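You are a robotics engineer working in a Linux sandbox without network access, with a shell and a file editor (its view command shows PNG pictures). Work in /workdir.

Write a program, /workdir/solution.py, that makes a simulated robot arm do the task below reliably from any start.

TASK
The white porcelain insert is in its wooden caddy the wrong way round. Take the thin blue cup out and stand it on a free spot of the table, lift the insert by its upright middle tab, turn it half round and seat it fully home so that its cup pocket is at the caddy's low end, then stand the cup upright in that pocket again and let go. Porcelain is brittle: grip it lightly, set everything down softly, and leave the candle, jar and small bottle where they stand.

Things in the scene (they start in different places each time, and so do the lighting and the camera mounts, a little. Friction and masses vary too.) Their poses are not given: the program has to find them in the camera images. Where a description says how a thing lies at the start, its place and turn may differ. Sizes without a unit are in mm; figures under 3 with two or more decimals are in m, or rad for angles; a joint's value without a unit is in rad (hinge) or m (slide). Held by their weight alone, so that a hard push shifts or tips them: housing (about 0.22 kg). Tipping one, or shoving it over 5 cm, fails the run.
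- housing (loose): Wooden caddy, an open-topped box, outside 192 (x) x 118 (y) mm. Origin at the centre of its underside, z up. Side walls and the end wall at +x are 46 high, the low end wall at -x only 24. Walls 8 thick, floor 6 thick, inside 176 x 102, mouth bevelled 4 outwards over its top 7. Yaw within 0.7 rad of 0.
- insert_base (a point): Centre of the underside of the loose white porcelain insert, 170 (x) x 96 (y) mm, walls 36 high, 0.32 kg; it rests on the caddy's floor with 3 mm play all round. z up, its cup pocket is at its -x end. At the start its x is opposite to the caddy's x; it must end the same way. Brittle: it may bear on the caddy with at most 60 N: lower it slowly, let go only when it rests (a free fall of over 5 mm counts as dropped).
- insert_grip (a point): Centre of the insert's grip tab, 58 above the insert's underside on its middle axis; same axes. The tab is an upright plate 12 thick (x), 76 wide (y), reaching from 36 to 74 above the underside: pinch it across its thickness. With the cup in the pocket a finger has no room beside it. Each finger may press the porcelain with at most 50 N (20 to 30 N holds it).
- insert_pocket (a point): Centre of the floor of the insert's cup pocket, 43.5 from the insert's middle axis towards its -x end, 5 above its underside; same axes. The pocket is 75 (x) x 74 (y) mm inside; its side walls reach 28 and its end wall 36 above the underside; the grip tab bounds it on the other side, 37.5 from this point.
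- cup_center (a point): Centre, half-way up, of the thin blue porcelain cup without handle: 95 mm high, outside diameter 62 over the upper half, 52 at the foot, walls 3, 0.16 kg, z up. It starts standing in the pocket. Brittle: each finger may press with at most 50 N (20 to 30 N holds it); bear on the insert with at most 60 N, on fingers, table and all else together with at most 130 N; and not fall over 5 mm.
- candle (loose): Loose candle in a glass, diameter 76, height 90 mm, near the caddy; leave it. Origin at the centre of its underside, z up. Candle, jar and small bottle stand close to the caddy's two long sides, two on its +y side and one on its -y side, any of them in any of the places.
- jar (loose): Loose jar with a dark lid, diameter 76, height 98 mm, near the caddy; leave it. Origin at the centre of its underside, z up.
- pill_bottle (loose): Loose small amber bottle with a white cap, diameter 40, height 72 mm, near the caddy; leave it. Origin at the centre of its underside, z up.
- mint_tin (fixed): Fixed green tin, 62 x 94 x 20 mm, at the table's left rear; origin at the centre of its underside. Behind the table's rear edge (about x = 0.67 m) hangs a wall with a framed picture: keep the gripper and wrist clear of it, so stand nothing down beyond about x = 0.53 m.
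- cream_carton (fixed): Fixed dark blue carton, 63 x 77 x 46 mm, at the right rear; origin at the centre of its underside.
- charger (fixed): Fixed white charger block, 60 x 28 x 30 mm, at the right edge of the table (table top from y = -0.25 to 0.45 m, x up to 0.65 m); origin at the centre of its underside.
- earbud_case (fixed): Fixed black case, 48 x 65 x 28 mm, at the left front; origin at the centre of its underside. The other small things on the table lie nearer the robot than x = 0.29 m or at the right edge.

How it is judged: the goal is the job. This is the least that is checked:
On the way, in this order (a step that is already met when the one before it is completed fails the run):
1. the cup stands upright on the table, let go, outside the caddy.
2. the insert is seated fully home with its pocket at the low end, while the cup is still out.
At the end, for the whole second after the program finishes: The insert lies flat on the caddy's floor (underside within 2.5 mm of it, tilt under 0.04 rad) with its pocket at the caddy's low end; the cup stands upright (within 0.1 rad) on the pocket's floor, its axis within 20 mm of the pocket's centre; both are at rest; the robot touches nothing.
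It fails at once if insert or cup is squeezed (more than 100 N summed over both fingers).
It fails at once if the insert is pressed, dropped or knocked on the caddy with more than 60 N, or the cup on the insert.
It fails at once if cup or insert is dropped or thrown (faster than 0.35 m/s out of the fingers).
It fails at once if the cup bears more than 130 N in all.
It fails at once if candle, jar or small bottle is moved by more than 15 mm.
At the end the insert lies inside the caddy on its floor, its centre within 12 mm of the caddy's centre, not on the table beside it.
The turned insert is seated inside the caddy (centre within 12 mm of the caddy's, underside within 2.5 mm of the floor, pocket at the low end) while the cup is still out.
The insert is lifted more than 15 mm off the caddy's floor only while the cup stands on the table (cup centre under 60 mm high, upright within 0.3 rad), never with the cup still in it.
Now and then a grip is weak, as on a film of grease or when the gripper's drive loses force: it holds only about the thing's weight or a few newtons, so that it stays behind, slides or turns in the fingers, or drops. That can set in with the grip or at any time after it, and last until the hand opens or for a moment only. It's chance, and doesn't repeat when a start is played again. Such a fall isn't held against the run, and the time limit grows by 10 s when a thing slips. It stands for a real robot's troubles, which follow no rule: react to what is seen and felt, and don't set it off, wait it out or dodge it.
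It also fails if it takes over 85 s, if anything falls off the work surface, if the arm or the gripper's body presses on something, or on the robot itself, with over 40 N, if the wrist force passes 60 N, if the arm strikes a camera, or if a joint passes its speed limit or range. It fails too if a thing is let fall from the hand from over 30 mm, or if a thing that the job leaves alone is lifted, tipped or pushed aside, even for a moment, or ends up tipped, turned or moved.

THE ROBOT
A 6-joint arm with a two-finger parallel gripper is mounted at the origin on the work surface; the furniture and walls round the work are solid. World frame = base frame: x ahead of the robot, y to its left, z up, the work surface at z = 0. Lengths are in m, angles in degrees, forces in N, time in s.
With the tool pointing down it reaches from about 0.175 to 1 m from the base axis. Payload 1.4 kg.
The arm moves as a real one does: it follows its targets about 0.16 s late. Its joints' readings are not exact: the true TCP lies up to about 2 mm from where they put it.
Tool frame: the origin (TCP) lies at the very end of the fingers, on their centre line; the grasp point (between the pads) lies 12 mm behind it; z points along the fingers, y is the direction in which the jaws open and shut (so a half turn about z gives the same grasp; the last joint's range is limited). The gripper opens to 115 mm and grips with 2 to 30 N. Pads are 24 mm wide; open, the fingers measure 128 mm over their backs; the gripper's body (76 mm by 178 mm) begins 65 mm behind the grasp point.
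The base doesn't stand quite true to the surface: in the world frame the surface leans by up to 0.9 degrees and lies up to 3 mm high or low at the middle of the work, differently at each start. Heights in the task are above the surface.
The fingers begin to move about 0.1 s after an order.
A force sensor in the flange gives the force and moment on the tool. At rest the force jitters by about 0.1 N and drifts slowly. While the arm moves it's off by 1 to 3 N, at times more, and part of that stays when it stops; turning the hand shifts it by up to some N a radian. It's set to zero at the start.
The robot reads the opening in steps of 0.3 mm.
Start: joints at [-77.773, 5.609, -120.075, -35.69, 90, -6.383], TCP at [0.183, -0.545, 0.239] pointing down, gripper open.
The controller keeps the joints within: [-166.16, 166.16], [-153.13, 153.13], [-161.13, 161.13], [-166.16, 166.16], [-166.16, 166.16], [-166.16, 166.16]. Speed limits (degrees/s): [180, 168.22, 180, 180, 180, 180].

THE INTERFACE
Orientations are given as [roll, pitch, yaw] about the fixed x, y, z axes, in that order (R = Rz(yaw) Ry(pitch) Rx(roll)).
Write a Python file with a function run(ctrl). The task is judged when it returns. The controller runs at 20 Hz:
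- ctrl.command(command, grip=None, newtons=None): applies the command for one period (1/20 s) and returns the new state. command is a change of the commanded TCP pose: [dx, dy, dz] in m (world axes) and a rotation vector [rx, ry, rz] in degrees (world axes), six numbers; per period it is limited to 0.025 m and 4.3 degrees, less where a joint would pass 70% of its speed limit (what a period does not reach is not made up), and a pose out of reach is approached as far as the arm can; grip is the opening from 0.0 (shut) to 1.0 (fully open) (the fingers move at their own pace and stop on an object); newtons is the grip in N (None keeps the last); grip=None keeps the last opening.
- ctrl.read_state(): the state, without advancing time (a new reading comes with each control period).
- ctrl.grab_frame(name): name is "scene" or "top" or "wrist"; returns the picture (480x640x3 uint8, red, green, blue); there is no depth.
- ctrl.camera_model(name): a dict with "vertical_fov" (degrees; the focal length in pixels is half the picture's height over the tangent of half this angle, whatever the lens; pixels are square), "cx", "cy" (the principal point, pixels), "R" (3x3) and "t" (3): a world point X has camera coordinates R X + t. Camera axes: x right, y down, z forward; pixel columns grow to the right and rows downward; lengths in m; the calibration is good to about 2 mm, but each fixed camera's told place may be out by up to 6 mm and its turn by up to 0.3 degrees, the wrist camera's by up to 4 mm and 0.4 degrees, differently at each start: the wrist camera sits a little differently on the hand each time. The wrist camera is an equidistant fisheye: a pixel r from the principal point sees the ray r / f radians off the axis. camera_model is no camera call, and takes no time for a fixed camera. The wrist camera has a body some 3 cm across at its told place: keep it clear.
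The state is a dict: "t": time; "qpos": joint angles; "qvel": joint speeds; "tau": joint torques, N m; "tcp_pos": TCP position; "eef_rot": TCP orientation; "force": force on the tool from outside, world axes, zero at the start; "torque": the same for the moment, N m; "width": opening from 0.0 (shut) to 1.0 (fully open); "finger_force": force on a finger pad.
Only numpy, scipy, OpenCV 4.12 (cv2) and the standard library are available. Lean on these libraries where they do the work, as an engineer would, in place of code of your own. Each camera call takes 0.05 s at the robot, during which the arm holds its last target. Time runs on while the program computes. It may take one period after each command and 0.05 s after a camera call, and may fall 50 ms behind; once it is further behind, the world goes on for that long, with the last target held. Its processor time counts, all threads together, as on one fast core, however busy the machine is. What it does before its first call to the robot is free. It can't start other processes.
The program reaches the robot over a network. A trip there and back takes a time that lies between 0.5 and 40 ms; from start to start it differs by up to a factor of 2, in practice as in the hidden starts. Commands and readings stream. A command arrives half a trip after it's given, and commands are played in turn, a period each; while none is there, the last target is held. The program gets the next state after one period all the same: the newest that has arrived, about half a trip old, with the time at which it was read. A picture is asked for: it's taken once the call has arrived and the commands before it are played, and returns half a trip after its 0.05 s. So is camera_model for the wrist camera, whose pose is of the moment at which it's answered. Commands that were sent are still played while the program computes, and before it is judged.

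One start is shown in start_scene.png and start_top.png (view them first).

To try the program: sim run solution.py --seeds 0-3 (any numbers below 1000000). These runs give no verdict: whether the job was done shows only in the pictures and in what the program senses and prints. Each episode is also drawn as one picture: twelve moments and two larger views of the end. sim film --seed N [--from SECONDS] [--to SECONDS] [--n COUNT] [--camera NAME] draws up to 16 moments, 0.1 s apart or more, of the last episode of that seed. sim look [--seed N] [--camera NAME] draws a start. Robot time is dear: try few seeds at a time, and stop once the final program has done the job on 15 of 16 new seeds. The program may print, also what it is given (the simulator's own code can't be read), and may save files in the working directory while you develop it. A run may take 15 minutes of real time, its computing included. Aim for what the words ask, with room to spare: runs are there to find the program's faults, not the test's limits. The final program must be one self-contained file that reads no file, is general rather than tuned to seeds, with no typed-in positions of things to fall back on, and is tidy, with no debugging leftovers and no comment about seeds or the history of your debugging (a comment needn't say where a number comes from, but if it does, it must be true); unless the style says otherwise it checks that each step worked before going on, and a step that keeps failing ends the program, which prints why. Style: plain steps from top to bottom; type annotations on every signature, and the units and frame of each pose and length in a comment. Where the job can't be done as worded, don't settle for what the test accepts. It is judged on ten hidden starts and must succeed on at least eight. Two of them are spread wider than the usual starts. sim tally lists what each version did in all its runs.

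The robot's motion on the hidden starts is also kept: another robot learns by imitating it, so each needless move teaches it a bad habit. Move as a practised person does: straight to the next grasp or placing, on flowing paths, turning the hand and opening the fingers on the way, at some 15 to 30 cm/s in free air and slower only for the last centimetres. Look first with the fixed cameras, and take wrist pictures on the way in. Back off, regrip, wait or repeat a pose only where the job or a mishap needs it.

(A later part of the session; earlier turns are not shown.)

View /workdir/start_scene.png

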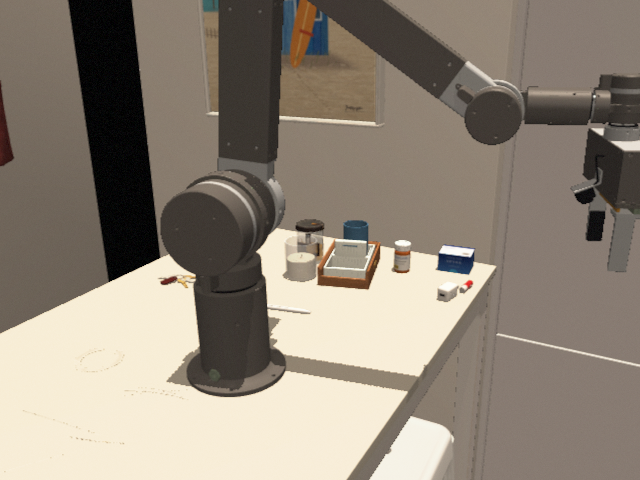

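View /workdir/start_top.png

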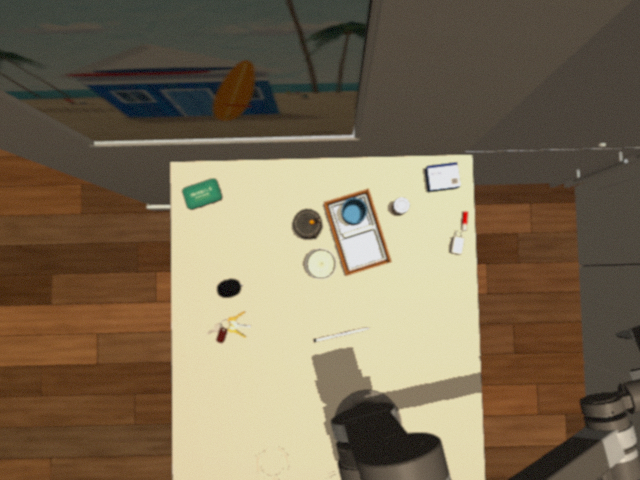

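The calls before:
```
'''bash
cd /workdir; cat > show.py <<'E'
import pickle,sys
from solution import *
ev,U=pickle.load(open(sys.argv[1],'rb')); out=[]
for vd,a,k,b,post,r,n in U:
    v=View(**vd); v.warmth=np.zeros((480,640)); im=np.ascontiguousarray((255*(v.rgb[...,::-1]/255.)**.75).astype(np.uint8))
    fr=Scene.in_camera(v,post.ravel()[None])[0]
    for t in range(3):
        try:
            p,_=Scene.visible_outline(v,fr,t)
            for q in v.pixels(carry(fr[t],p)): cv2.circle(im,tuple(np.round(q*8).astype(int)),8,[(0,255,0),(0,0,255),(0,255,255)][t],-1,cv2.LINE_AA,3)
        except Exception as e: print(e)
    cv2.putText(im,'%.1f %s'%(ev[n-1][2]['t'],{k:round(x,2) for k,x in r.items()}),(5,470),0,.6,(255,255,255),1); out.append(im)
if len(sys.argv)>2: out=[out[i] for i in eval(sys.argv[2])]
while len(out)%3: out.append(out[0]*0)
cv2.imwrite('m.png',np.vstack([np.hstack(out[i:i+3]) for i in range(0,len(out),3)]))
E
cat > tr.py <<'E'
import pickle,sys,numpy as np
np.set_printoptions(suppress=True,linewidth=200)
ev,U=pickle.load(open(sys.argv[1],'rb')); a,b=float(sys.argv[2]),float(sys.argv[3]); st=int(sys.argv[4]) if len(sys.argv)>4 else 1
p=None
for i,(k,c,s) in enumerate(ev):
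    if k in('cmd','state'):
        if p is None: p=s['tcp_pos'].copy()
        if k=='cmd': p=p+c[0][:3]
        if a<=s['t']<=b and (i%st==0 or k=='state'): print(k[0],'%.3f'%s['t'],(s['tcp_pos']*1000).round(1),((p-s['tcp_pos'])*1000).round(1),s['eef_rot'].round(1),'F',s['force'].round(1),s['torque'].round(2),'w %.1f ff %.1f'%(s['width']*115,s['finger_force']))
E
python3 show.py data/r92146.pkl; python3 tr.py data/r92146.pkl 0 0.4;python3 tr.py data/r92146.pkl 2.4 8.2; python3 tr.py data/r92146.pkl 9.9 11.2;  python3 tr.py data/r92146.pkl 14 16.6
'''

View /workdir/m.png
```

```text
s 0.058 [ 183.3 -544.2  237.7] [0. 0. 0.] [-180.     0.1  -71.4] F [-0.1 -0.1 -0.1] [-0.  0.  0.] w 115.0 ff 0.0
c 0.108 [ 183.3 -544.2  237.7] [ 0.3  0.4 -0. ] [-180.     0.1  -71.4] F [ 0.1  0.1 -0. ] [-0.    0.02 -0.  ] w 115.0 ff 0.0
c 0.158 [ 183.3 -544.2  237.7] [ 1.6  2.2 -0.3] [-180.     0.1  -71.4] F [-0.1  0.2  0.1] [-0.    0.    0.01] w 115.0 ff 0.0
c 0.208 [ 183.4 -544.2  237.8] [ 4.5  6.4 -0.9] [-180.     0.1  -71.4] F [-0.4 -0.1  0.3] [-0.01  0.02 -0.  ] w 112.4 ff 0.0
c 0.258 [ 184.  -543.6  238. ] [ 8.9 13.  -1.9] [-180.     0.   -71.2] F [-0.7 -0.2  0. ] [-0.03  0.04 -0.01] w 106.2 ff 0.0
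c 0.308 [ 185.7 -541.8  238. ] [13.9 20.6 -3.1] [180.   -0.1 -70.9] F [-1.  -0.5 -0.8] [-0.05  0.04 -0.01] w 99.0 ff 0.0
c 0.358 [ 188.9 -537.7  237.5] [18.5 27.5 -4. ] [180.   -0.3 -70.2] F [-1.2 -1.3 -1.2] [-0.07  0.03 -0.01] w 92.4 ff 0.0
c 2.408 [511.3 -81.1 182.7] [26.9 37.  -5.8] [180.  -12.8  -5.8] F [-2.7 -1.   1.9] [ 0.03  0.15 -0.  ] w 88.2 ff 0.0
c 2.458 [519.3 -69.7 181.4] [26.9 37.  -5.9] [180.  -13.1  -4.2] F [-3.4 -0.3  1.3] [0.03 0.15 0.01] w 88.2 ff 0.0
c 2.508 [527.4 -58.3 180. ] [26.6 36.6 -5.8] [180.  -13.4  -2.6] F [-3.4 -0.9 -0.7] [ 0.02  0.16 -0.01] w 88.2 ff 0.0
c 2.558 [535.4 -46.9 178.7] [25.3 34.9 -5.6] [180.  -13.7  -1. ] F [-3.3  0.1 -0.1] [ 0.02  0.15 -0.  ] w 88.2 ff 0.0
c 2.608 [543.3 -35.8 177.2] [22.5 30.9 -5. ] [-180.   -14.     0.6] F [-2.2 -0.1 -2. ] [0.02 0.14 0.  ] w 88.2 ff 0.0
c 2.658 [550.7 -25.3 175.9] [18.1 24.7 -4.2] [-180.   -14.3    2.1] F [-1.   0.3 -2.5] [ 0.05  0.16 -0.01] w 88.2 ff 0.0
c 2.708 [557.1 -16.2 174.6] [13.  17.4 -3.1] [-180.   -14.5    3.3] F [-1.8  0.1 -1.4] [0.05 0.14 0.02] w 88.2 ff 0.0
s 2.775 [563.4  -7.2 173.1] [ 6.7  8.5 -1.6] [-180.   -14.7    4.5] F [-1.5 -0.1 -0.3] [0.04 0.14 0.02] w 88.2 ff 0.0
c 2.825 [566.4  -3.2 172.4] [ 4.   5.  -1.3] [-180.   -14.8    5.1] F [-2.2  0.7 -0.5] [0.03 0.13 0.02] w 88.2 ff 0.0
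c 2.875 [567.9  -1.1 172. ] [ 2.4  3.1 -2.3] [-180.   -14.8    5.4] F [-2.4 -0.7 -0.8] [ 0.02  0.16 -0.  ] w 88.2 ff 0.0
c 2.925 [568.7  -0.2 172.1] [ 1.4  2.8 -5.4] [-180.   -14.9    5.5] F [-2.7 -0.4 -1. ] [-0.    0.16 -0.01] w 88.2 ff 0.0
c 2.975 [569.2   0.3 172. ] [  0.6   3.3 -10.5] [180.  -15.    5.6] F [-2.6 -0.5 -0.9] [-0.02  0.17  0.  ] w 88.2 ff 0.0
c 3.025 [569.9   0.7 171.3] [ -0.4   4.3 -16.7] [179.9 -15.2   5.7] F [-2.7 -0.7 -0.2] [-0.01  0.17 -0.  ] w 88.2 ff 0.0
c 3.075 [570.7   1.2 169.4] [ -1.6   5.3 -22.7] [179.9 -15.4   5.8] F [-3.8 -0.9  0.6] [-0.01  0.16 -0.01] w 88.2 ff 0.0
c 3.125 [571.2   2.1 165.3] [ -2.5   5.8 -26.6] [179.9 -15.5   5.9] F [-3.6  0.3 -0. ] [-0.01  0.13  0.  ] w 88.2 ff 0.0
c 3.175 [571.    3.3 158.8] [ -2.6   5.6 -27.8] [179.9 -15.5   6. ] F [-2.6  1.2 -0.4] [ 0.01  0.15 -0.01] w 88.2 ff 0.0
c 3.225 [570.4   4.6 151. ] [ -2.1   4.9 -27.2] [179.9 -15.3   6. ] F [-2.5 -1.1 -0. ] [-0.01  0.17  0.  ] w 88.2 ff 0.0
c 3.275 [569.6   5.9 142.5] [ -1.4   3.8 -25.7] [180.  -15.2   6.1] F [-2.2  0.8 -0.8] [0.   0.16 0.  ] w 88.2 ff 0.0
c 3.325 [568.9   6.9 134.2] [ -0.7   2.8 -24.1] [180.  -15.1   6.2] F [-2.3 -0.6  0.2] [0.01 0.18 0.01] w 88.2 ff 0.0
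c 3.375 [568.5   7.6 126.4] [ -0.3   2.2 -23. ] [-180.   -15.     6.2] F [-2.9 -0.3 -0.6] [-0.    0.18  0.02] w 88.2 ff 0.0
c 3.425 [568.3   8.  119.1] [ -0.1   1.7 -22.4] [-180.   -15.     6.3] F [-3.5  0.4  0. ] [-0.01  0.18 -0.  ] w 88.2 ff 0.0
c 3.475 [568.3   8.2 112.3] [ -0.1   1.5 -22.2] [-180.   -15.     6.3] F [-2.3  0.6  0.3] [-0.    0.15  0.01] w 88.2 ff 0.0
c 3.525 [568.1   8.3 105.5] [  0.1   1.4 -21.8] [-180.   -15.     6.3] F [-2.7  0.4 -0.4] [-0.    0.16  0.  ] w 88.2 ff 0.0
c 3.575 [567.8   8.4  98.6] [  0.4   1.3 -20.6] [-180.   -15.     6.3] F [-3.4  0.6  0.3] [0.   0.17 0.  ] w 88.2 ff 0.0
c 3.625 [567.6   8.5  92. ] [  0.6   1.3 -18.1] [-180.   -14.9    6.3] F [-2.5 -0.7 -0.6] [-0.01  0.17 -0.  ] w 88.2 ff 0.0
c 3.675 [567.3   8.5  85.5] [  0.9   1.3 -14.1] [-179.9  -14.9    6.3] F [-2.9 -0.  -0.5] [-0.02  0.17 -0.02] w 88.2 ff 0.0
c 3.725 [567.1   8.6  79.8] [ 1.1  1.2 -9.5] [-179.9  -14.8    6.3] F [-2.1  0.7 -0. ] [0.02 0.16 0.02] w 88.2 ff 0.0
c 3.775 [566.9   8.5  75.2] [ 1.3  1.2 -5.1] [-179.9  -14.7    6.3] F [-2.1 -0.2 -0.3] [-0.01  0.17 -0.01] w 88.2 ff 0.0
c 3.825 [566.9   8.6  72.1] [ 1.3  1.2 -2. ] [-179.9  -14.7    6.2] F [-2.2  0.2 -0.9] [-0.    0.18 -0.  ] w 88.2 ff 0.0
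c 3.875 [567.1   8.6  70.8] [ 1.1  1.1 -0.7] [-179.9  -14.8    6.3] F [-2.8  0.1 -0.9] [-0.    0.16  0.01] w 88.2 ff 0.0
c 3.925 [567.6   8.7  70.7] [ 0.6  1.  -0.6] [-180.   -14.8    6.3] F [-2.2  0.4 -0.2] [0.   0.17 0.01] w 85.5 ff 0.0
c 3.975 [568.1   8.8  71.1] [ 0.1  1.  -1. ] [-180.   -15.     6.3] F [-2.5  0.   0.1] [0.01 0.15 0.  ] w 79.3 ff 0.0
c 4.025 [568.4   8.9  71.4] [-0.2  0.9 -1.3] [-180.   -15.     6.3] F [-2.3 -0.  -0.5] [0.01 0.16 0.  ] w 72.1 ff 0.0
c 4.075 [568.5   9.   71.6] [-0.3  0.7 -1.5] [-180.   -15.1    6.3] F [-2.9  1.6 -0.3] [0.17 0.17 0.05] w 64.2 ff 0.3
c 4.125 [568.5   8.9  71.6] [-0.3  0.9 -1.5] [180.  -15.1   6.3] F [-3.  -0.1 -0.5] [ 0.04  0.19 -0.  ] w 61.6 ff 25.0
c 4.175 [568.5   8.9  71.6] [-0.3  0.9 -1.5] [180.  -15.1   6.3] F [-2.7 -0.2 -0.6] [-0.04  0.17 -0.02] w 61.6 ff 25.0
s 4.233 [568.5   8.9  71.6] [-0.3  0.8 -1.5] [180.  -15.1   6.3] F [-2.8 -0.3 -0.5] [-0.03  0.18 -0.01] w 61.6 ff 25.0
c 4.283 [568.5   8.9  71.6] [-0.3  0.8 -1.1] [180.  -15.1   6.3] F [-2.9 -0.1 -0.5] [-0.04  0.17 -0.01] w 61.6 ff 25.0
c 4.333 [568.5   8.9  71.6] [-0.3  0.9  0.5] [180.  -15.1   6.3] F [-3.  -0.3 -0.7] [-0.04  0.19 -0.02] w 61.6 ff 25.0
c 4.383 [568.5   8.9  71.6] [-0.3  0.9  4.2] [180.  -15.1   6.3] F [-2.7 -0.2 -1.6] [-0.01  0.21 -0.  ] w 61.6 ff 25.0
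c 4.433 [568.4   9.   71.8] [-0.1  0.8 10.3] [180.  -15.    6.3] F [-2.9 -0.1 -2.1] [-0.02  0.25 -0.  ] w 61.6 ff 25.0
c 4.483 [568.    9.   72.9] [ 0.2  0.8 17.6] [-180.   -14.8    6.3] F [-2.6  0.4 -2.6] [-0.02  0.25 -0.01] w 61.6 ff 25.0
c 4.533 [567.7   9.   75.8] [ 0.5  0.7 24.3] [-179.9  -14.7    6.3] F [-3.   0.4 -4. ] [-0.01  0.27 -0.  ] w 61.6 ff 25.0
c 4.583 [567.5   9.1  81.2] [ 0.7  0.7 28.9] [-179.9  -14.6    6.3] F [-2.2  0.2 -2.8] [-0.01  0.26  0.  ] w 61.6 ff 25.0
c 4.633 [567.5   9.   88.8] [ 0.7  0.7 31.3] [-179.9  -14.6    6.3] F [-3.5  0.7 -3.3] [0.01 0.27 0.  ] w 61.6 ff 25.0
c 4.683 [567.8   9.   98.1] [ 0.4  0.7 32. ] [-179.9  -14.7    6.3] F [-2.1 -0.3 -2.8] [-0.02  0.26  0.  ] w 61.6 ff 25.0
c 4.733 [568.2   9.  108.3] [ 0.   0.8 31.7] [-180.   -14.8    6.3] F [-2.   0.5 -3.6] [-0.01  0.24 -0.  ] w 61.6 ff 25.0
c 4.783 [568.5   8.9 118.9] [-0.3  0.8 31.2] [-180.   -14.9    6.3] F [-2.3 -1.  -2.6] [ 0.    0.22 -0.01] w 61.6 ff 25.0
c 4.833 [568.4   8.9 129.1] [-0.2  0.8 30.9] [180.  -15.    6.3] F [-2.7  1.4 -4. ] [-0.01  0.23 -0.  ] w 61.6 ff 25.0
c 4.883 [568.2   9.  139.2] [-0.4  0.7 30.5] [180.  -15.    6.3] F [-2.5  1.3 -3.1] [-0.02  0.24 -0.  ] w 61.6 ff 25.0
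c 4.933 [568.    9.  149.2] [-2.2  0.5 28.9] [180.  -15.    6.3] F [-2.3  0.4 -3.7] [-0.01  0.24  0.  ] w 61.6 ff 25.0
c 4.983 [567.9   9.  159.2] [-6.5  0.  25. ] [-180.   -15.     6.2] F [-2.6  0.2 -3.3] [-0.01  0.24  0.  ] w 61.6 ff 25.0
c 5.033 [567.3   8.9 168.8] [-13.4  -0.7  18.9] [-180.   -15.1    5.9] F [-1.4  0.1 -3.7] [-0.    0.19 -0.  ] w 61.6 ff 25.0
c 5.083 [565.7   8.5 177.7] [-21.7  -1.3  11.3] [180.  -15.3   5.3] F [-0.9 -1.  -1.8] [-0.01  0.16 -0.01] w 61.6 ff 25.0
c 5.133 [562.2   8.  185.1] [-29.7  -2.    4. ] [179.9 -15.5   4.3] F [-0.1 -0.1 -2. ] [-0.    0.12  0.  ] w 61.6 ff 25.0
c 5.183 [555.9   7.3 189.9] [-35.4  -2.6  -1.1] [179.9 -15.6   2.9] F [-1.4 -0.8 -1.3] [ 0.    0.13 -0.  ] w 61.6 ff 25.0
c 5.233 [546.9   6.6 192. ] [-38.2  -3.2  -3.5] [180.  -15.6   1. ] F [-1.4 -2.1 -0.8] [0.02 0.15 0.  ] w 61.6 ff 25.0
c 5.283 [535.6   5.8 192. ] [-38.9  -3.7  -3.8] [180.  -15.4  -1.1] F [-1.2 -0.4 -3.5] [0.03 0.2  0.01] w 61.6 ff 25.0
c 5.333 [523.3   4.9 191. ] [-38.6  -4.   -3.2] [-180.   -15.1   -3.4] F [-1.   0.7 -2.1] [0.04 0.25 0.01] w 61.6 ff 25.0
c 5.383 [511.1   3.8 190.2] [-38.2  -4.2  -2.6] [-180.   -15.    -5.7] F [-0.1  0.3 -1.5] [0.04 0.22 0.  ] w 61.6 ff 25.0
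c 5.433 [498.9   2.7 189.5] [-38.   -4.3  -2.2] [-180.   -14.9   -8.2] F [-1.1  0.8 -1.1] [0.05 0.23 0.01] w 61.6 ff 25.0
c 5.483 [487.    1.4 189.1] [-38.1  -4.3  -2.1] [-180.   -14.9  -10.6] F [-2.   0.5 -2.1] [ 0.06  0.23 -0.01] w 61.6 ff 25.0
c 5.533 [475.1   0.2 188.9] [-38.2  -4.3  -2.2] [-180.   -14.9  -13.1] F [-1.6  0.7 -2.7] [0.06 0.25 0.  ] w 61.6 ff 25.0
c 5.583 [463.5  -1.2 188.9] [-38.5  -4.2  -2.6] [-180.   -15.   -15.6] F [-0.9  0.1 -2.4] [ 0.08  0.21 -0.  ] w 61.6 ff 25.0
c 5.633 [451.5  -2.4 188.6] [-38.5  -4.2  -2.6] [-180.   -15.   -18.1] F [-1.1  0.3 -1.7] [ 0.08  0.23 -0.01] w 61.6 ff 25.0
c 5.683 [439.5  -3.7 188.2] [-38.5  -4.2  -2.5] [-180.   -15.   -20.6] F [-1.9  0.6 -1.4] [ 0.09  0.22 -0.01] w 61.6 ff 25.0
c 5.733 [427.5  -5.  187.8] [-38.5  -4.2  -2.5] [-180.   -15.   -23.1] F [-1.9  0.6 -0.7] [ 0.09  0.21 -0.01] w 61.6 ff 25.0
c 5.783 [415.5  -6.3 187.5] [-38.   -4.1  -2.7] [-180.   -14.9  -25.6] F [-0.9 -0.6 -2.5] [ 0.1  0.2 -0. ] w 61.6 ff 25.0
c 5.833 [403.5  -7.5 187.1] [-36.1  -3.9  -4.1] [-180.   -14.9  -28.1] F [-1.1  0.2 -2.7] [ 0.11  0.2  -0.01] w 61.6 ff 25.0
c 5.883 [391.8  -8.7 186.7] [-31.9  -3.5  -7.5] [-180.   -15.   -30.5] F [-2.8  2.5 -2.1] [ 0.13  0.21 -0.01] w 61.6 ff 25.0
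c 5.933 [381.1  -9.8 186.3] [-25.7  -2.8 -13.1] [-179.9  -15.1  -32.7] F [-1.2  1.7 -1.2] [0.12 0.25 0.  ] w 61.6 ff 25.0
c 5.983 [372.2 -10.8 185.3] [-18.6  -2.1 -20.1] [-179.8  -15.3  -34.6] F [-2.1  0.9 -1.2] [ 0.14  0.25 -0.02] w 61.6 ff 25.0
c 6.033 [365.4 -11.5 183. ] [-12.4  -1.4 -26.9] [-179.6  -15.6  -36.1] F [-2.3  0.1 -1.4] [ 0.15  0.28 -0.01] w 61.6 ff 25.0
c 6.083 [361.2 -12.1 178.9] [ -8.1  -0.8 -32.3] [-179.4  -15.9  -37.2] F [-1.6  0.1 -2.2] [ 0.16  0.26 -0.01] w 61.6 ff 25.0
c 6.133 [359.  -12.5 173. ] [ -5.9  -0.4 -35.8] [-179.3  -16.1  -37.9] F [-1.1 -0.6 -1.1] [ 0.14  0.23 -0.01] w 61.6 ff 25.0
c 6.183 [357.9 -12.8 164.8] [ -4.8  -0.1 -37. ] [-179.3  -16.1  -38.3] F [-0.6 -0.8 -1.1] [ 0.15  0.22 -0.01] w 61.6 ff 25.0
s 6.242 [357.3 -12.9 153.3] [ -4.2  -0.  -25.5] [-179.4  -15.8  -38.5] F [-2.4  1.  -1. ] [0.14 0.18 0.  ] w 61.6 ff 25.0
c 6.292 [356.6 -12.9 142.6] [ -3.5   0.  -24.2] [-179.7  -15.4  -38.5] F [-1.3  1.2 -2.3] [0.14 0.16 0.01] w 61.6 ff 25.0
c 6.342 [355.6 -12.9 133.5] [ -2.5  -0.  -24.2] [179.9 -14.8 -38.5] F [-1.8  0.6 -3.8] [ 0.18  0.26 -0.01] w 61.6 ff 25.0
c 6.392 [356.6 -13.1 127.7] [ -3.5   0.2 -26.8] [180.  -14.9 -38.6] F [-1.   0.9 -2.7] [ 0.15  0.19 -0.02] w 61.6 ff 25.0
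c 6.442 [358.5 -13.4 122.4] [ -5.4   0.5 -29.5] [-179.8  -15.3  -38.7] F [-0.8  0.3 -1.7] [ 0.15  0.13 -0.01] w 61.6 ff 25.0
c 6.492 [359.3 -13.5 115.5] [ -6.2   0.6 -29.7] [-179.7  -15.4  -38.7] F [-0.9  0.  -1.2] [0.13 0.13 0.  ] w 61.6 ff 25.0
c 6.542 [359.  -13.5 107. ] [ -5.9   0.6 -27.4] [-179.8  -15.3  -38.7] F [-1.2  0.3 -2.2] [ 0.14  0.15 -0.  ] w 61.6 ff 25.0
c 6.592 [358.  -13.3  98.1] [ -4.9   0.4 -23.3] [-179.9  -15.1  -38.7] F [-0.6  0.7 -0.7] [0.16 0.18 0.  ] w 61.6 ff 25.0
c 6.642 [357.  -13.2  89.8] [ -3.9   0.3 -18.2] [180.  -14.9 -38.7] F [-0.7  1.4 -1.9] [ 0.15  0.19 -0.01] w 61.6 ff 25.0
c 6.692 [356.2 -13.1  82.6] [ -3.1   0.2 -13. ] [179.8 -14.7 -38.6] F [-1.1  1.6 -2.8] [ 0.15  0.18 -0.01] w 61.6 ff 25.0
c 6.742 [355.8 -13.   77. ] [-2.7  0.1 -8.6] [179.8 -14.6 -38.6] F [-0.6  0.7 -2.4] [ 0.15  0.18 -0.02] w 61.6 ff 25.0
c 6.792 [355.5 -13.   73. ] [-2.5  0.1 -5.6] [179.7 -14.5 -38.6] F [-0.8  0.6 -3.2] [ 0.17  0.2  -0.01] w 61.6 ff 25.0
c 6.842 [355.5 -13.   70.5] [-2.4  0.1 -4. ] [179.7 -14.5 -38.6] F [-1.4  0.5 -3.1] [ 0.16  0.18 -0.01] w 61.6 ff 25.0
c 6.892 [355.8 -13.1  69.3] [-2.8  0.2 -3.7] [179.8 -14.6 -38.6] F [-1.   0.2 -2.8] [0.15 0.18 0.01] w 61.6 ff 25.0
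c 6.942 [356.5 -13.2  68.9] [-3.4  0.3 -4.3] [179.9 -14.8 -38.7] F [-1.4  0.4 -2.1] [ 0.15  0.17 -0.01] w 61.6 ff 25.0
c 6.992 [357.1 -13.3  68.8] [-4.   0.4 -5.1] [180.  -14.9 -38.7] F [-0.7  0.1 -2.1] [ 0.15  0.16 -0.01] w 61.6 ff 25.0
c 7.042 [357.5 -13.4  68.5] [-4.4  0.5 -5.7] [-180.   -15.1  -38.7] F [-1.2 -0.3 -1.8] [0.15 0.15 0.  ] w 61.6 ff 25.0
c 7.092 [357.7 -13.4  67.8] [-4.7  0.5 -6. ] [-179.9  -15.1  -38.7] F [-0.7  0.  -1.6] [ 0.14  0.16 -0.01] w 61.6 ff 25.0
c 7.142 [357.8 -13.4  66.9] [-4.7  0.6 -6. ] [-179.9  -15.1  -38.7] F [-0.8  0.2 -2.5] [ 0.16  0.17 -0.  ] w 61.6 ff 25.0
c 7.192 [357.6 -13.4  65.6] [-4.5  0.5 -5.8] [-179.9  -15.1  -38.7] F [-1.1  0.2 -2. ] [ 0.15  0.17 -0.  ] w 61.6 ff 25.0
c 7.242 [357.5 -13.4  64.4] [-4.4  0.5 -5.4] [-180.   -15.1  -38.7] F [-0.3  0.2 -2.2] [0.16 0.18 0.01] w 61.6 ff 25.0
c 7.292 [357.3 -13.4  63.1] [-4.2  0.5 -5.1] [180.  -15.  -38.7] F [-1.4 -0.1 -2.1] [ 0.16  0.18 -0.01] w 61.6 ff 25.0
c 7.342 [357.1 -13.4  61.9] [-4.   0.5 -4.8] [180.  -15.  -38.7] F [-1.2 -0.  -1.7] [0.15 0.19 0.  ] w 61.6 ff 25.0
c 7.392 [357.1 -13.4  60.8] [-4.   0.5 -4.7] [180.  -15.  -38.7] F [-1.3  0.2 -2.1] [ 0.16  0.18 -0.01] w 61.6 ff 25.0
c 7.442 [357.  -13.4  59.7] [-3.9  0.5 -4.5] [179.9 -14.9 -38.7] F [-1.3  0.3 -2.1] [ 0.16  0.2  -0.01] w 61.6 ff 25.0
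c 7.492 [356.9 -13.3  58.7] [-3.8  0.4 -4.4] [179.9 -14.9 -38.7] F [-0.8 -0.  -2. ] [ 0.15  0.18 -0.  ] w 61.6 ff 25.0
c 7.542 [357.  -13.4  57.8] [-3.9  0.5  0.9] [179.9 -15.  -38.7] F [-1.4 -0.2  4.3] [-0.04 -0.01 -0.03] w 61.6 ff 25.0
c 7.592 [357.4 -13.6  57.7] [-4.4  0.7  0.9] [180.  -15.1 -38.7] F [-3.2 -0.2  9.1] [-0.03  0.16 -0.05] w 61.6 ff 24.9
s 7.658 [357.3 -13.5  57.8] [-4.2  0.6  0.9] [179.9 -15.  -38.7] F [-1.2  0.4  1.3] [0.23 0.08 0.02] w 61.6 ff 25.0
c 7.708 [357.1 -13.4  58.1] [-4.   0.5  0.5] [179.9 -14.9 -38.7] F [-1.   0.3 -2.1] [ 0.16  0.2  -0.01] w 61.6 ff 25.0
c 7.758 [357.3 -13.5  59.2] [-4.2  0.6 -0.5] [179.9 -14.9 -38.7] F [-1.3  0.3 -2.2] [0.15 0.18 0.  ] w 61.6 ff 25.0
c 7.808 [357.6 -13.5  60.2] [-4.5  0.6 -1.5] [180.  -15.  -38.7] F [-1.3 -0.5 -0.3] [ 0.1   0.12 -0.01] w 64.2 ff 0.0
c 7.858 [357.7 -13.5  60.7] [-4.6  0.6 -2. ] [-180.   -15.1  -38.7] F [-1.1  0.2 -0.6] [ 0.1   0.12 -0.01] w 70.5 ff 0.0
c 7.908 [357.6 -13.5  60.6] [-4.5  0.6 -1.5] [-180.   -15.1  -38.7] F [-1.1  0.2 -0.7] [ 0.11  0.13 -0.01] w 77.7 ff 0.0
c 7.958 [357.3 -13.5  60.4] [-4.2  0.6  0.6] [180.  -15.  -38.7] F [-1.   0.2 -0.6] [0.12 0.11 0.01] w 84.2 ff 0.0
c 8.008 [357.  -13.4  60.2] [-3.9  0.5  5.2] [179.9 -14.9 -38.7] F [-0.9  0.2 -0.8] [ 0.11  0.13 -0.01] w 86.5 ff 0.0
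c 8.058 [356.3 -13.3  60.3] [-3.3  0.4 12.4] [179.8 -14.8 -38.7] F [-0.6  0.1 -0.9] [ 0.1   0.12 -0.01] w 87.5 ff 0.0
c 8.108 [355.5 -13.2  61.4] [-2.4  0.3 21.1] [179.7 -14.5 -38.6] F [-0.7 -0.1 -0.7] [ 0.09  0.13 -0.01] w 87.8 ff 0.0
c 8.158 [354.6 -13.1  64.4] [-1.5  0.2 29.3] [179.5 -14.3 -38.6] F [-1.2 -0.  -2.1] [ 0.11  0.13 -0.  ] w 87.8 ff 0.0
c 9.917 [527.    1.   65.4] [ -2.9   1.2 -15.6] [179.8   0.1 -83.8] F [ 0.4 -0.3  0.2] [ 0.01 -0.01 -0.  ] w 44.9 ff 0.0
c 9.967 [526.7   1.   59.3] [ -2.6   1.2 -10.7] [179.7   0.1 -83.8] F [ 0.2 -1.4 -1.2] [-0.01  0.01  0.01] w 44.9 ff 0.0
c 10.017 [526.4   1.   54.4] [-2.2  1.1 -6. ] [179.6   0.1 -83.8] F [ 0.1  0.2 -1.1] [-0.   -0.    0.01] w 44.9 ff 0.0
c 10.067 [526.1   1.1  51.1] [-2.   1.  -2.7] [179.6   0.1 -83.8] F [ 0.3  0.2 -1. ] [ 0.   -0.01  0.  ] w 44.9 ff 0.0
c 10.117 [526.1   1.3  49.5] [-2.   0.9 -1.1] [179.6   0.1 -83.8] F [-0.1 -0.3 -0.7] [-0.   -0.01  0.01] w 44.9 ff 0.0
c 10.167 [526.4   1.4  49.2] [-2.3  0.8 -0.8] [179.7   0.1 -83.8] F [ 0.3 -0.5 -0.2] [-0.01 -0.02 -0.  ] w 42.3 ff 0.0
c 10.217 [526.9   1.4  49.6] [-2.8  0.7 -1.2] [179.8   0.1 -83.8] F [ 0.2 -0.8 -0.1] [-0.   -0.01 -0.01] w 36.4 ff 0.0
c 10.267 [527.3   1.5  49.8] [-3.2  0.7 -1.4] [179.9   0.1 -83.8] F [ 0.2 -1.2 -0.2] [-0.   -0.   -0.01] w 29.2 ff 0.0
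c 10.317 [527.6   1.5  50. ] [-3.5  0.6 -1.6] [179.9   0.1 -83.7] F [-0.1 -1.  -0.4] [ 0.   -0.01 -0.  ] w 21.3 ff 0.0
c 10.367 [527.7   1.6  50.1] [-3.6  0.6 -1.7] [179.9   0.1 -83.7] F [-1.3 -0.8 -1.7] [-0.03  0.17 -0.01] w 13.4 ff 0.5
c 10.417 [527.9   1.6  50.3] [-3.8  0.6 -1.9] [180.    0.1 -83.7] F [-1.2 -0.8 -0.8] [ 0.04 -0.11  0.  ] w 11.8 ff 24.9
c 10.467 [528.    1.6  50.4] [-3.9  0.5 -2. ] [-180.     0.1  -83.7] F [-0.9 -0.6 -1. ] [ 0.01 -0.14 -0.01] w 11.8 ff 24.9
s 10.533 [528.    1.6  50.3] [-3.9  0.5 -1.9] [-180.     0.1  -83.7] F [-0.7 -0.7 -0.8] [-0.   -0.15 -0.01] w 11.8 ff 24.9
c 10.583 [528.1   1.6  50.4] [-4.   0.6 -1.8] [-180.     0.1  -83.7] F [-0.6 -0.7 -0.8] [-0.01 -0.14  0.  ] w 11.8 ff 24.9
c 10.633 [528.1   1.6  50.4] [-3.9  0.5 -0.9] [-180.     0.1  -83.7] F [-1.  -0.5 -0.8] [ 0.   -0.12  0.  ] w 11.8 ff 24.9
c 10.683 [528.1   1.6  50.4] [-4.   0.5  1.3] [-180.     0.1  -83.7] F [-0.6 -0.7 -1.1] [ 0.   -0.17 -0.01] w 11.8 ff 24.9
c 10.733 [527.9   1.7  50.4] [-3.8  0.5  4.8] [180.    0.1 -83.7] F [ 0.8 -0.5 -2.1] [ 0.03 -0.34  0.01] w 11.8 ff 24.9
c 10.783 [527.5   1.7  50.9] [-3.4  0.5  9.1] [179.8   0.1 -83.7] F [ 0.1 -0.3 -3.3] [ 0.   -0.23  0.  ] w 11.8 ff 24.9
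c 10.833 [526.8   1.8  52.2] [-2.7  0.4 13.3] [179.7   0.1 -83.7] F [-0.7  0.3 -5.2] [ 0.    0.02 -0.  ] w 11.8 ff 24.9
c 10.883 [526.5   1.8  55.1] [-2.4  0.4 16.1] [179.6   0.2 -83.7] F [-0.1 -0.2 -5.8] [-0.    0.04  0.01] w 11.8 ff 24.9
c 10.933 [526.8   1.8  59.8] [-2.7  0.4 17.4] [179.6   0.1 -83.7] F [ 0.2 -0.7 -4.5] [-0.    0.01  0.01] w 11.8 ff 24.9
c 10.983 [527.3   1.7  65.5] [-3.2  0.4 17.9] [179.8   0.1 -83.7] F [ 0.7 -1.1 -5.1] [ 0.   -0.04  0.02] w 11.8 ff 24.9
c 11.033 [527.5   1.7  71.7] [-3.4  0.5 18.9] [179.8   0.1 -83.7] F [-0.1 -0.6 -4.7] [ 0.   -0.02  0.01] w 11.8 ff 24.9
c 11.083 [527.5   1.6  78. ] [-3.4  0.5 20.5] [179.9   0.1 -83.7] F [ 0.4  0.4 -5.7] [-0.01 -0.04  0.  ] w 11.8 ff 24.9
c 11.133 [527.3   1.7  84.5] [-3.1  0.4 23. ] [179.9   0.1 -83.7] F [ 0.6 -0.3 -5.5] [-0.01 -0.    0.01] w 11.8 ff 24.9
c 11.183 [527.    1.7  91.4] [-2.9  0.5 25.3] [179.8   0.1 -83.7] F [ 0.9  0.9 -5.3] [-0.   -0.01  0.  ] w 11.8 ff 24.9
c 14.033 [531.2   2.6 160.2] [ -4.9   0.7 -26.4] [179.5   0.2  95.4] F [-4.4 -1.6 -2.9] [-0.    0.03  0.03] w 11.8 ff 24.9
c 14.083 [530.9   2.6 153. ] [ -4.5   0.6 -23.6] [179.6   0.2  95.8] F [-4.6 -2.2 -3.2] [0.   0.02 0.03] w 11.8 ff 24.9
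c 14.133 [530.4   2.7 145.8] [ -4.1   0.6 -19.1] [179.7   0.1  96. ] F [-4.5 -2.  -3.8] [-0.03  0.01  0.02] w 11.8 ff 24.9
s 14.192 [529.8   2.7 138.4] [ -3.5   0.5 -11.7] [179.9   0.1  96.1] F [-2.7 -3.1 -4.7] [-0.    0.03  0.01] w 11.8 ff 24.9
c 14.242 [529.4   2.8 133.5] [-3.1  0.4 -8.1] [180.    0.1  96.2] F [-3.5 -3.  -5.6] [-0.01  0.04  0.02] w 11.8 ff 24.9
c 14.292 [529.2   2.8 130.3] [-2.9  0.4 -5.9] [-179.9    0.1   96.2] F [-2.6 -2.3 -4.8] [-0.    0.03  0.03] w 11.8 ff 24.9
c 14.342 [529.6   2.8 128.7] [-3.2  0.5 -5.9] [-180.     0.1   96.2] F [-2.7 -2.6 -4.5] [0.   0.04 0.02] w 11.8 ff 24.9
c 14.392 [530.2   2.8 128.1] [-3.8  0.5 -7.9] [179.9   0.1  96.2] F [-3.1 -3.  -3.6] [0.   0.03 0.02] w 11.8 ff 24.9
c 14.442 [530.8   2.7 127.5] [ -4.4   0.6 -10.9] [179.8   0.1  96.2] F [-3.  -2.7 -3.7] [-0.01  0.02  0.02] w 11.8 ff 24.9
c 14.492 [531.3   2.6 126.2] [ -4.8   0.7 -13.8] [179.7   0.1  96.2] F [-2.9 -2.2 -3.5] [-0.    0.03  0.03] w 11.8 ff 24.9
c 14.542 [531.6   2.6 123.9] [ -5.1   0.8 -15.7] [179.6   0.2  96.2] F [-3.3 -2.5 -3.2] [-0.    0.02  0.03] w 11.8 ff 24.9
c 14.592 [531.5   2.6 120.4] [ -5.    0.7 -16.1] [179.6   0.1  96.2] F [-3.  -3.1 -3.1] [-0.01  0.04  0.04] w 11.8 ff 24.9
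c 14.642 [531.1   2.7 116. ] [ -4.6   0.7 -15.2] [179.7   0.1  96.2] F [-3.3 -3.2 -3.7] [-0.01  0.03  0.03] w 11.8 ff 24.9
c 14.692 [530.6   2.8 111.1] [ -4.1   0.6 -13.3] [179.8   0.1  96.2] F [-3.3 -2.7 -4.3] [-0.01  0.04  0.03] w 11.8 ff 24.9
c 14.742 [530.1   2.8 106.4] [ -3.6   0.6 -11.1] [180.    0.1  96.2] F [-3.8 -1.6 -3.6] [0.01 0.04 0.03] w 11.8 ff 24.9
c 14.792 [529.7   2.8 102.3] [-3.2  0.6 -9.3] [-180.     0.    96.2] F [-3.1 -2.9 -4.1] [-0.01  0.02  0.03] w 11.8 ff 24.9
c 14.842 [529.6   2.9  98.9] [-3.1  0.5 -8.1] [-179.9    0.    96.2] F [-3.5 -3.5 -4.1] [-0.01  0.01  0.02] w 11.8 ff 24.9
c 14.892 [529.7   2.8  96.2] [-3.1  0.6 -7.7] [-179.9    0.    96.2] F [-3.4 -2.8 -3.7] [-0.    0.03  0.03] w 11.8 ff 24.9
c 14.942 [529.9   2.8  94.1] [-3.4  0.6 -7.8] [-180.     0.1   96.2] F [-3.4 -2.6 -3.9] [0.01 0.03 0.02] w 11.8 ff 24.9
c 14.992 [530.2   2.8  92.2] [-3.7  0.6 -8.3] [180.    0.1  96.2] F [-3.1 -2.8 -4. ] [-0.    0.03  0.04] w 11.8 ff 24.9
c 15.042 [530.4   2.8  90.3] [-3.9  0.6 -9.2] [179.9   0.1  96.2] F [-3.6 -3.4 -3.9] [0.   0.02 0.02] w 11.8 ff 24.9
c 15.092 [530.6   2.7  88.3] [ -4.1   0.7 -10.8] [179.9   0.1  96.2] F [-3.2 -3.2 -3.7] [0.   0.02 0.03] w 11.8 ff 24.9
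c 15.142 [530.7   2.7  86. ] [ -4.1   0.7 -12.9] [179.8   0.1  96.2] F [-3.3 -2.4 -2.3] [-0.02  0.14  0.02] w 11.8 ff 24.9
c 15.192 [530.8   2.8  83.2] [ -4.3   0.6 -14.7] [179.8   0.1  96.2] F [-2.4 -2.5 -3. ] [0.02 0.03 0.02] w 11.8 ff 24.9
c 15.242 [530.9   2.8  79.8] [ -4.4   0.6 -15.2] [179.8   0.1  96.2] F [-4.2 -3.  -2.9] [-0.01  0.09  0.01] w 11.8 ff 24.9
c 15.292 [530.8   2.8  75.6] [ -4.3   0.6 -13.9] [179.8   0.1  96.2] F [-3.7 -3.3 -3.4] [0.01 0.01 0.03] w 11.8 ff 24.9
c 15.342 [530.6   2.9  71. ] [ -4.    0.5 -11.2] [179.9   0.1  96.3] F [-2.8 -2.3 -4. ] [ 0.01 -0.01  0.02] w 11.8 ff 24.9
c 15.392 [530.1   2.9  66.7] [-3.5  0.5 -8. ] [180.    0.1  96.2] F [-2.1 -2.  -4.3] [-0.01  0.02  0.02] w 11.8 ff 24.9
c 15.442 [529.6   3.   63. ] [-3.   0.4 -5.4] [-179.9    0.    96.2] F [-3.3 -3.4 -4.4] [-0.01  0.03  0.02] w 11.8 ff 24.9
c 15.492 [529.4   3.   60.6] [-2.8  0.4 -3.9] [-179.9    0.    96.2] F [-2.8 -2.6 -4.2] [0.   0.05 0.02] w 11.8 ff 24.9
c 15.542 [529.4   3.   59.2] [-2.9  0.4 -3.4] [-179.9    0.    96.2] F [-2.6 -2.8 -4.2] [-0.02  0.02  0.02] w 11.8 ff 24.9
c 15.592 [529.7   2.9  58.5] [-3.2  0.5 -3.7] [-180.     0.    96.2] F [-3.1 -2.8 -4.1] [0.01 0.03 0.01] w 11.8 ff 24.9
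c 15.642 [530.    2.9  58. ] [-3.4  0.5 -4.1] [180.    0.1  96.2] F [-2.4 -2.4 -3.2] [0.01 0.02 0.02] w 11.8 ff 24.9
c 15.692 [530.2   2.9  57.5] [-3.7  0.5 -4.6] [179.9   0.1  96.2] F [-2.4 -2.6 -3.5] [0.   0.   0.02] w 11.8 ff 24.9
c 15.742 [530.3   2.9  56.8] [-3.8  0.5 -4.8] [179.9   0.1  96.3] F [-2.1 -2.6 -3.7] [0.01 0.02 0.02] w 11.8 ff 24.9
c 15.792 [530.3   2.9  55.9] [-3.7  0.5 -4.9] [179.9   0.1  96.3] F [-2.2 -2.7 -3.7] [0.   0.02 0.03] w 11.8 ff 24.9
c 15.842 [530.2   2.9  54.9] [-3.7  0.5 -4.8] [179.9   0.1  96.2] F [-2.8 -2.9 -3.7] [0.   0.02 0.02] w 11.8 ff 24.9
c 15.892 [530.1   2.9  53.8] [-3.6  0.5 -4.6] [179.9   0.1  96.2] F [-2.8 -3.  -3.8] [-0.01  0.02  0.03] w 11.8 ff 24.9
c 15.942 [530.    2.9  52.7] [-3.5  0.5 -4.4] [179.9   0.1  96.2] F [-2.7 -2.9 -3.6] [0.   0.03 0.03] w 11.8 ff 24.9
c 15.992 [530.1   2.9  51.7] [-3.6  0.5 -4.4] [179.9   0.1  96.2] F [-3.1 -3.2 -1.6] [ 0.13 -0.1   0.02] w 11.8 ff 25.0
c 16.042 [530.6   2.9  51.1] [-4.1  0.5 -4.8] [179.8   0.1  96.2] F [-5.  -3.3  0.9] [ 0.19 -0.05  0.03] w 11.8 ff 25.0
c 16.092 [531.2   2.9  50.6] [-4.6  0.5  0.5] [179.7   0.1  96.2] F [-5.3 -3.   2. ] [ 0.21 -0.1   0.05] w 11.8 ff 25.1
c 16.142 [531.4   2.9  50.2] [-4.8  0.5  0.9] [179.7   0.1  96.2] F [-5.5 -3.1  3.5] [ 0.19 -0.13  0.04] w 11.8 ff 25.2
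s 16.200 [531.4   2.9  50.6] [-4.9  0.5  0.5] [179.7   0.1  96.2] F [-2.3 -2.8  1.2] [ 0.21 -0.57  0.01] w 11.8 ff 25.1
c 16.250 [531.    2.9  51.1] [-4.5  0.5  0. ] [179.8   0.1  96.2] F [-2.5 -2.7 -0.2] [ 0.16 -0.34  0.01] w 11.8 ff 25.0
c 16.300 [530.7   2.9  51.6] [-4.1  0.5 -0.5] [179.9   0.1  96.2] F [-2.8 -2.8 -2.6] [ 0.04 -0.05  0.02] w 11.8 ff 25.0
c 16.350 [530.5   2.8  52. ] [-4.   0.6 -0.9] [179.9   0.1  96.2] F [-2.9 -2.8 -0.4] [-0.01  0.04  0.02] w 14.4 ff 0.0
c 16.400 [530.7   2.8  52.5] [-4.2  0.6 -1.4] [179.9   0.1  96.2] F [-3.5 -3.1 -0.3] [-0.02  0.05  0.01] w 20.6 ff 0.0
c 16.450 [530.8   2.7  52.6] [-4.2  0.7 -1.1] [179.9   0.1  96.2] F [-3.1 -2.8 -0.3] [-0.02  0.04  0.03] w 27.9 ff 0.0
c 16.500 [530.8   2.8  52.7] [-4.2  0.6  0.8] [179.9   0.1  96.2] F [-3.2 -2.9 -0.3] [-0.01  0.05  0.03] w 35.4 ff 0.0
c 16.550 [530.6   2.8  52.8] [-4.   0.6  5.3] [179.9   0.1  96.2] F [-3.  -2.9 -0.6] [-0.02  0.05  0.03] w 41.6 ff 0.0
c 16.600 [530.    2.8  53.1] [-3.5  0.6 12.5] [-180.     0.1   96.2] F [-3.4 -2.3 -1.1] [-0.    0.06  0.03] w 43.9 ff 0.0
```

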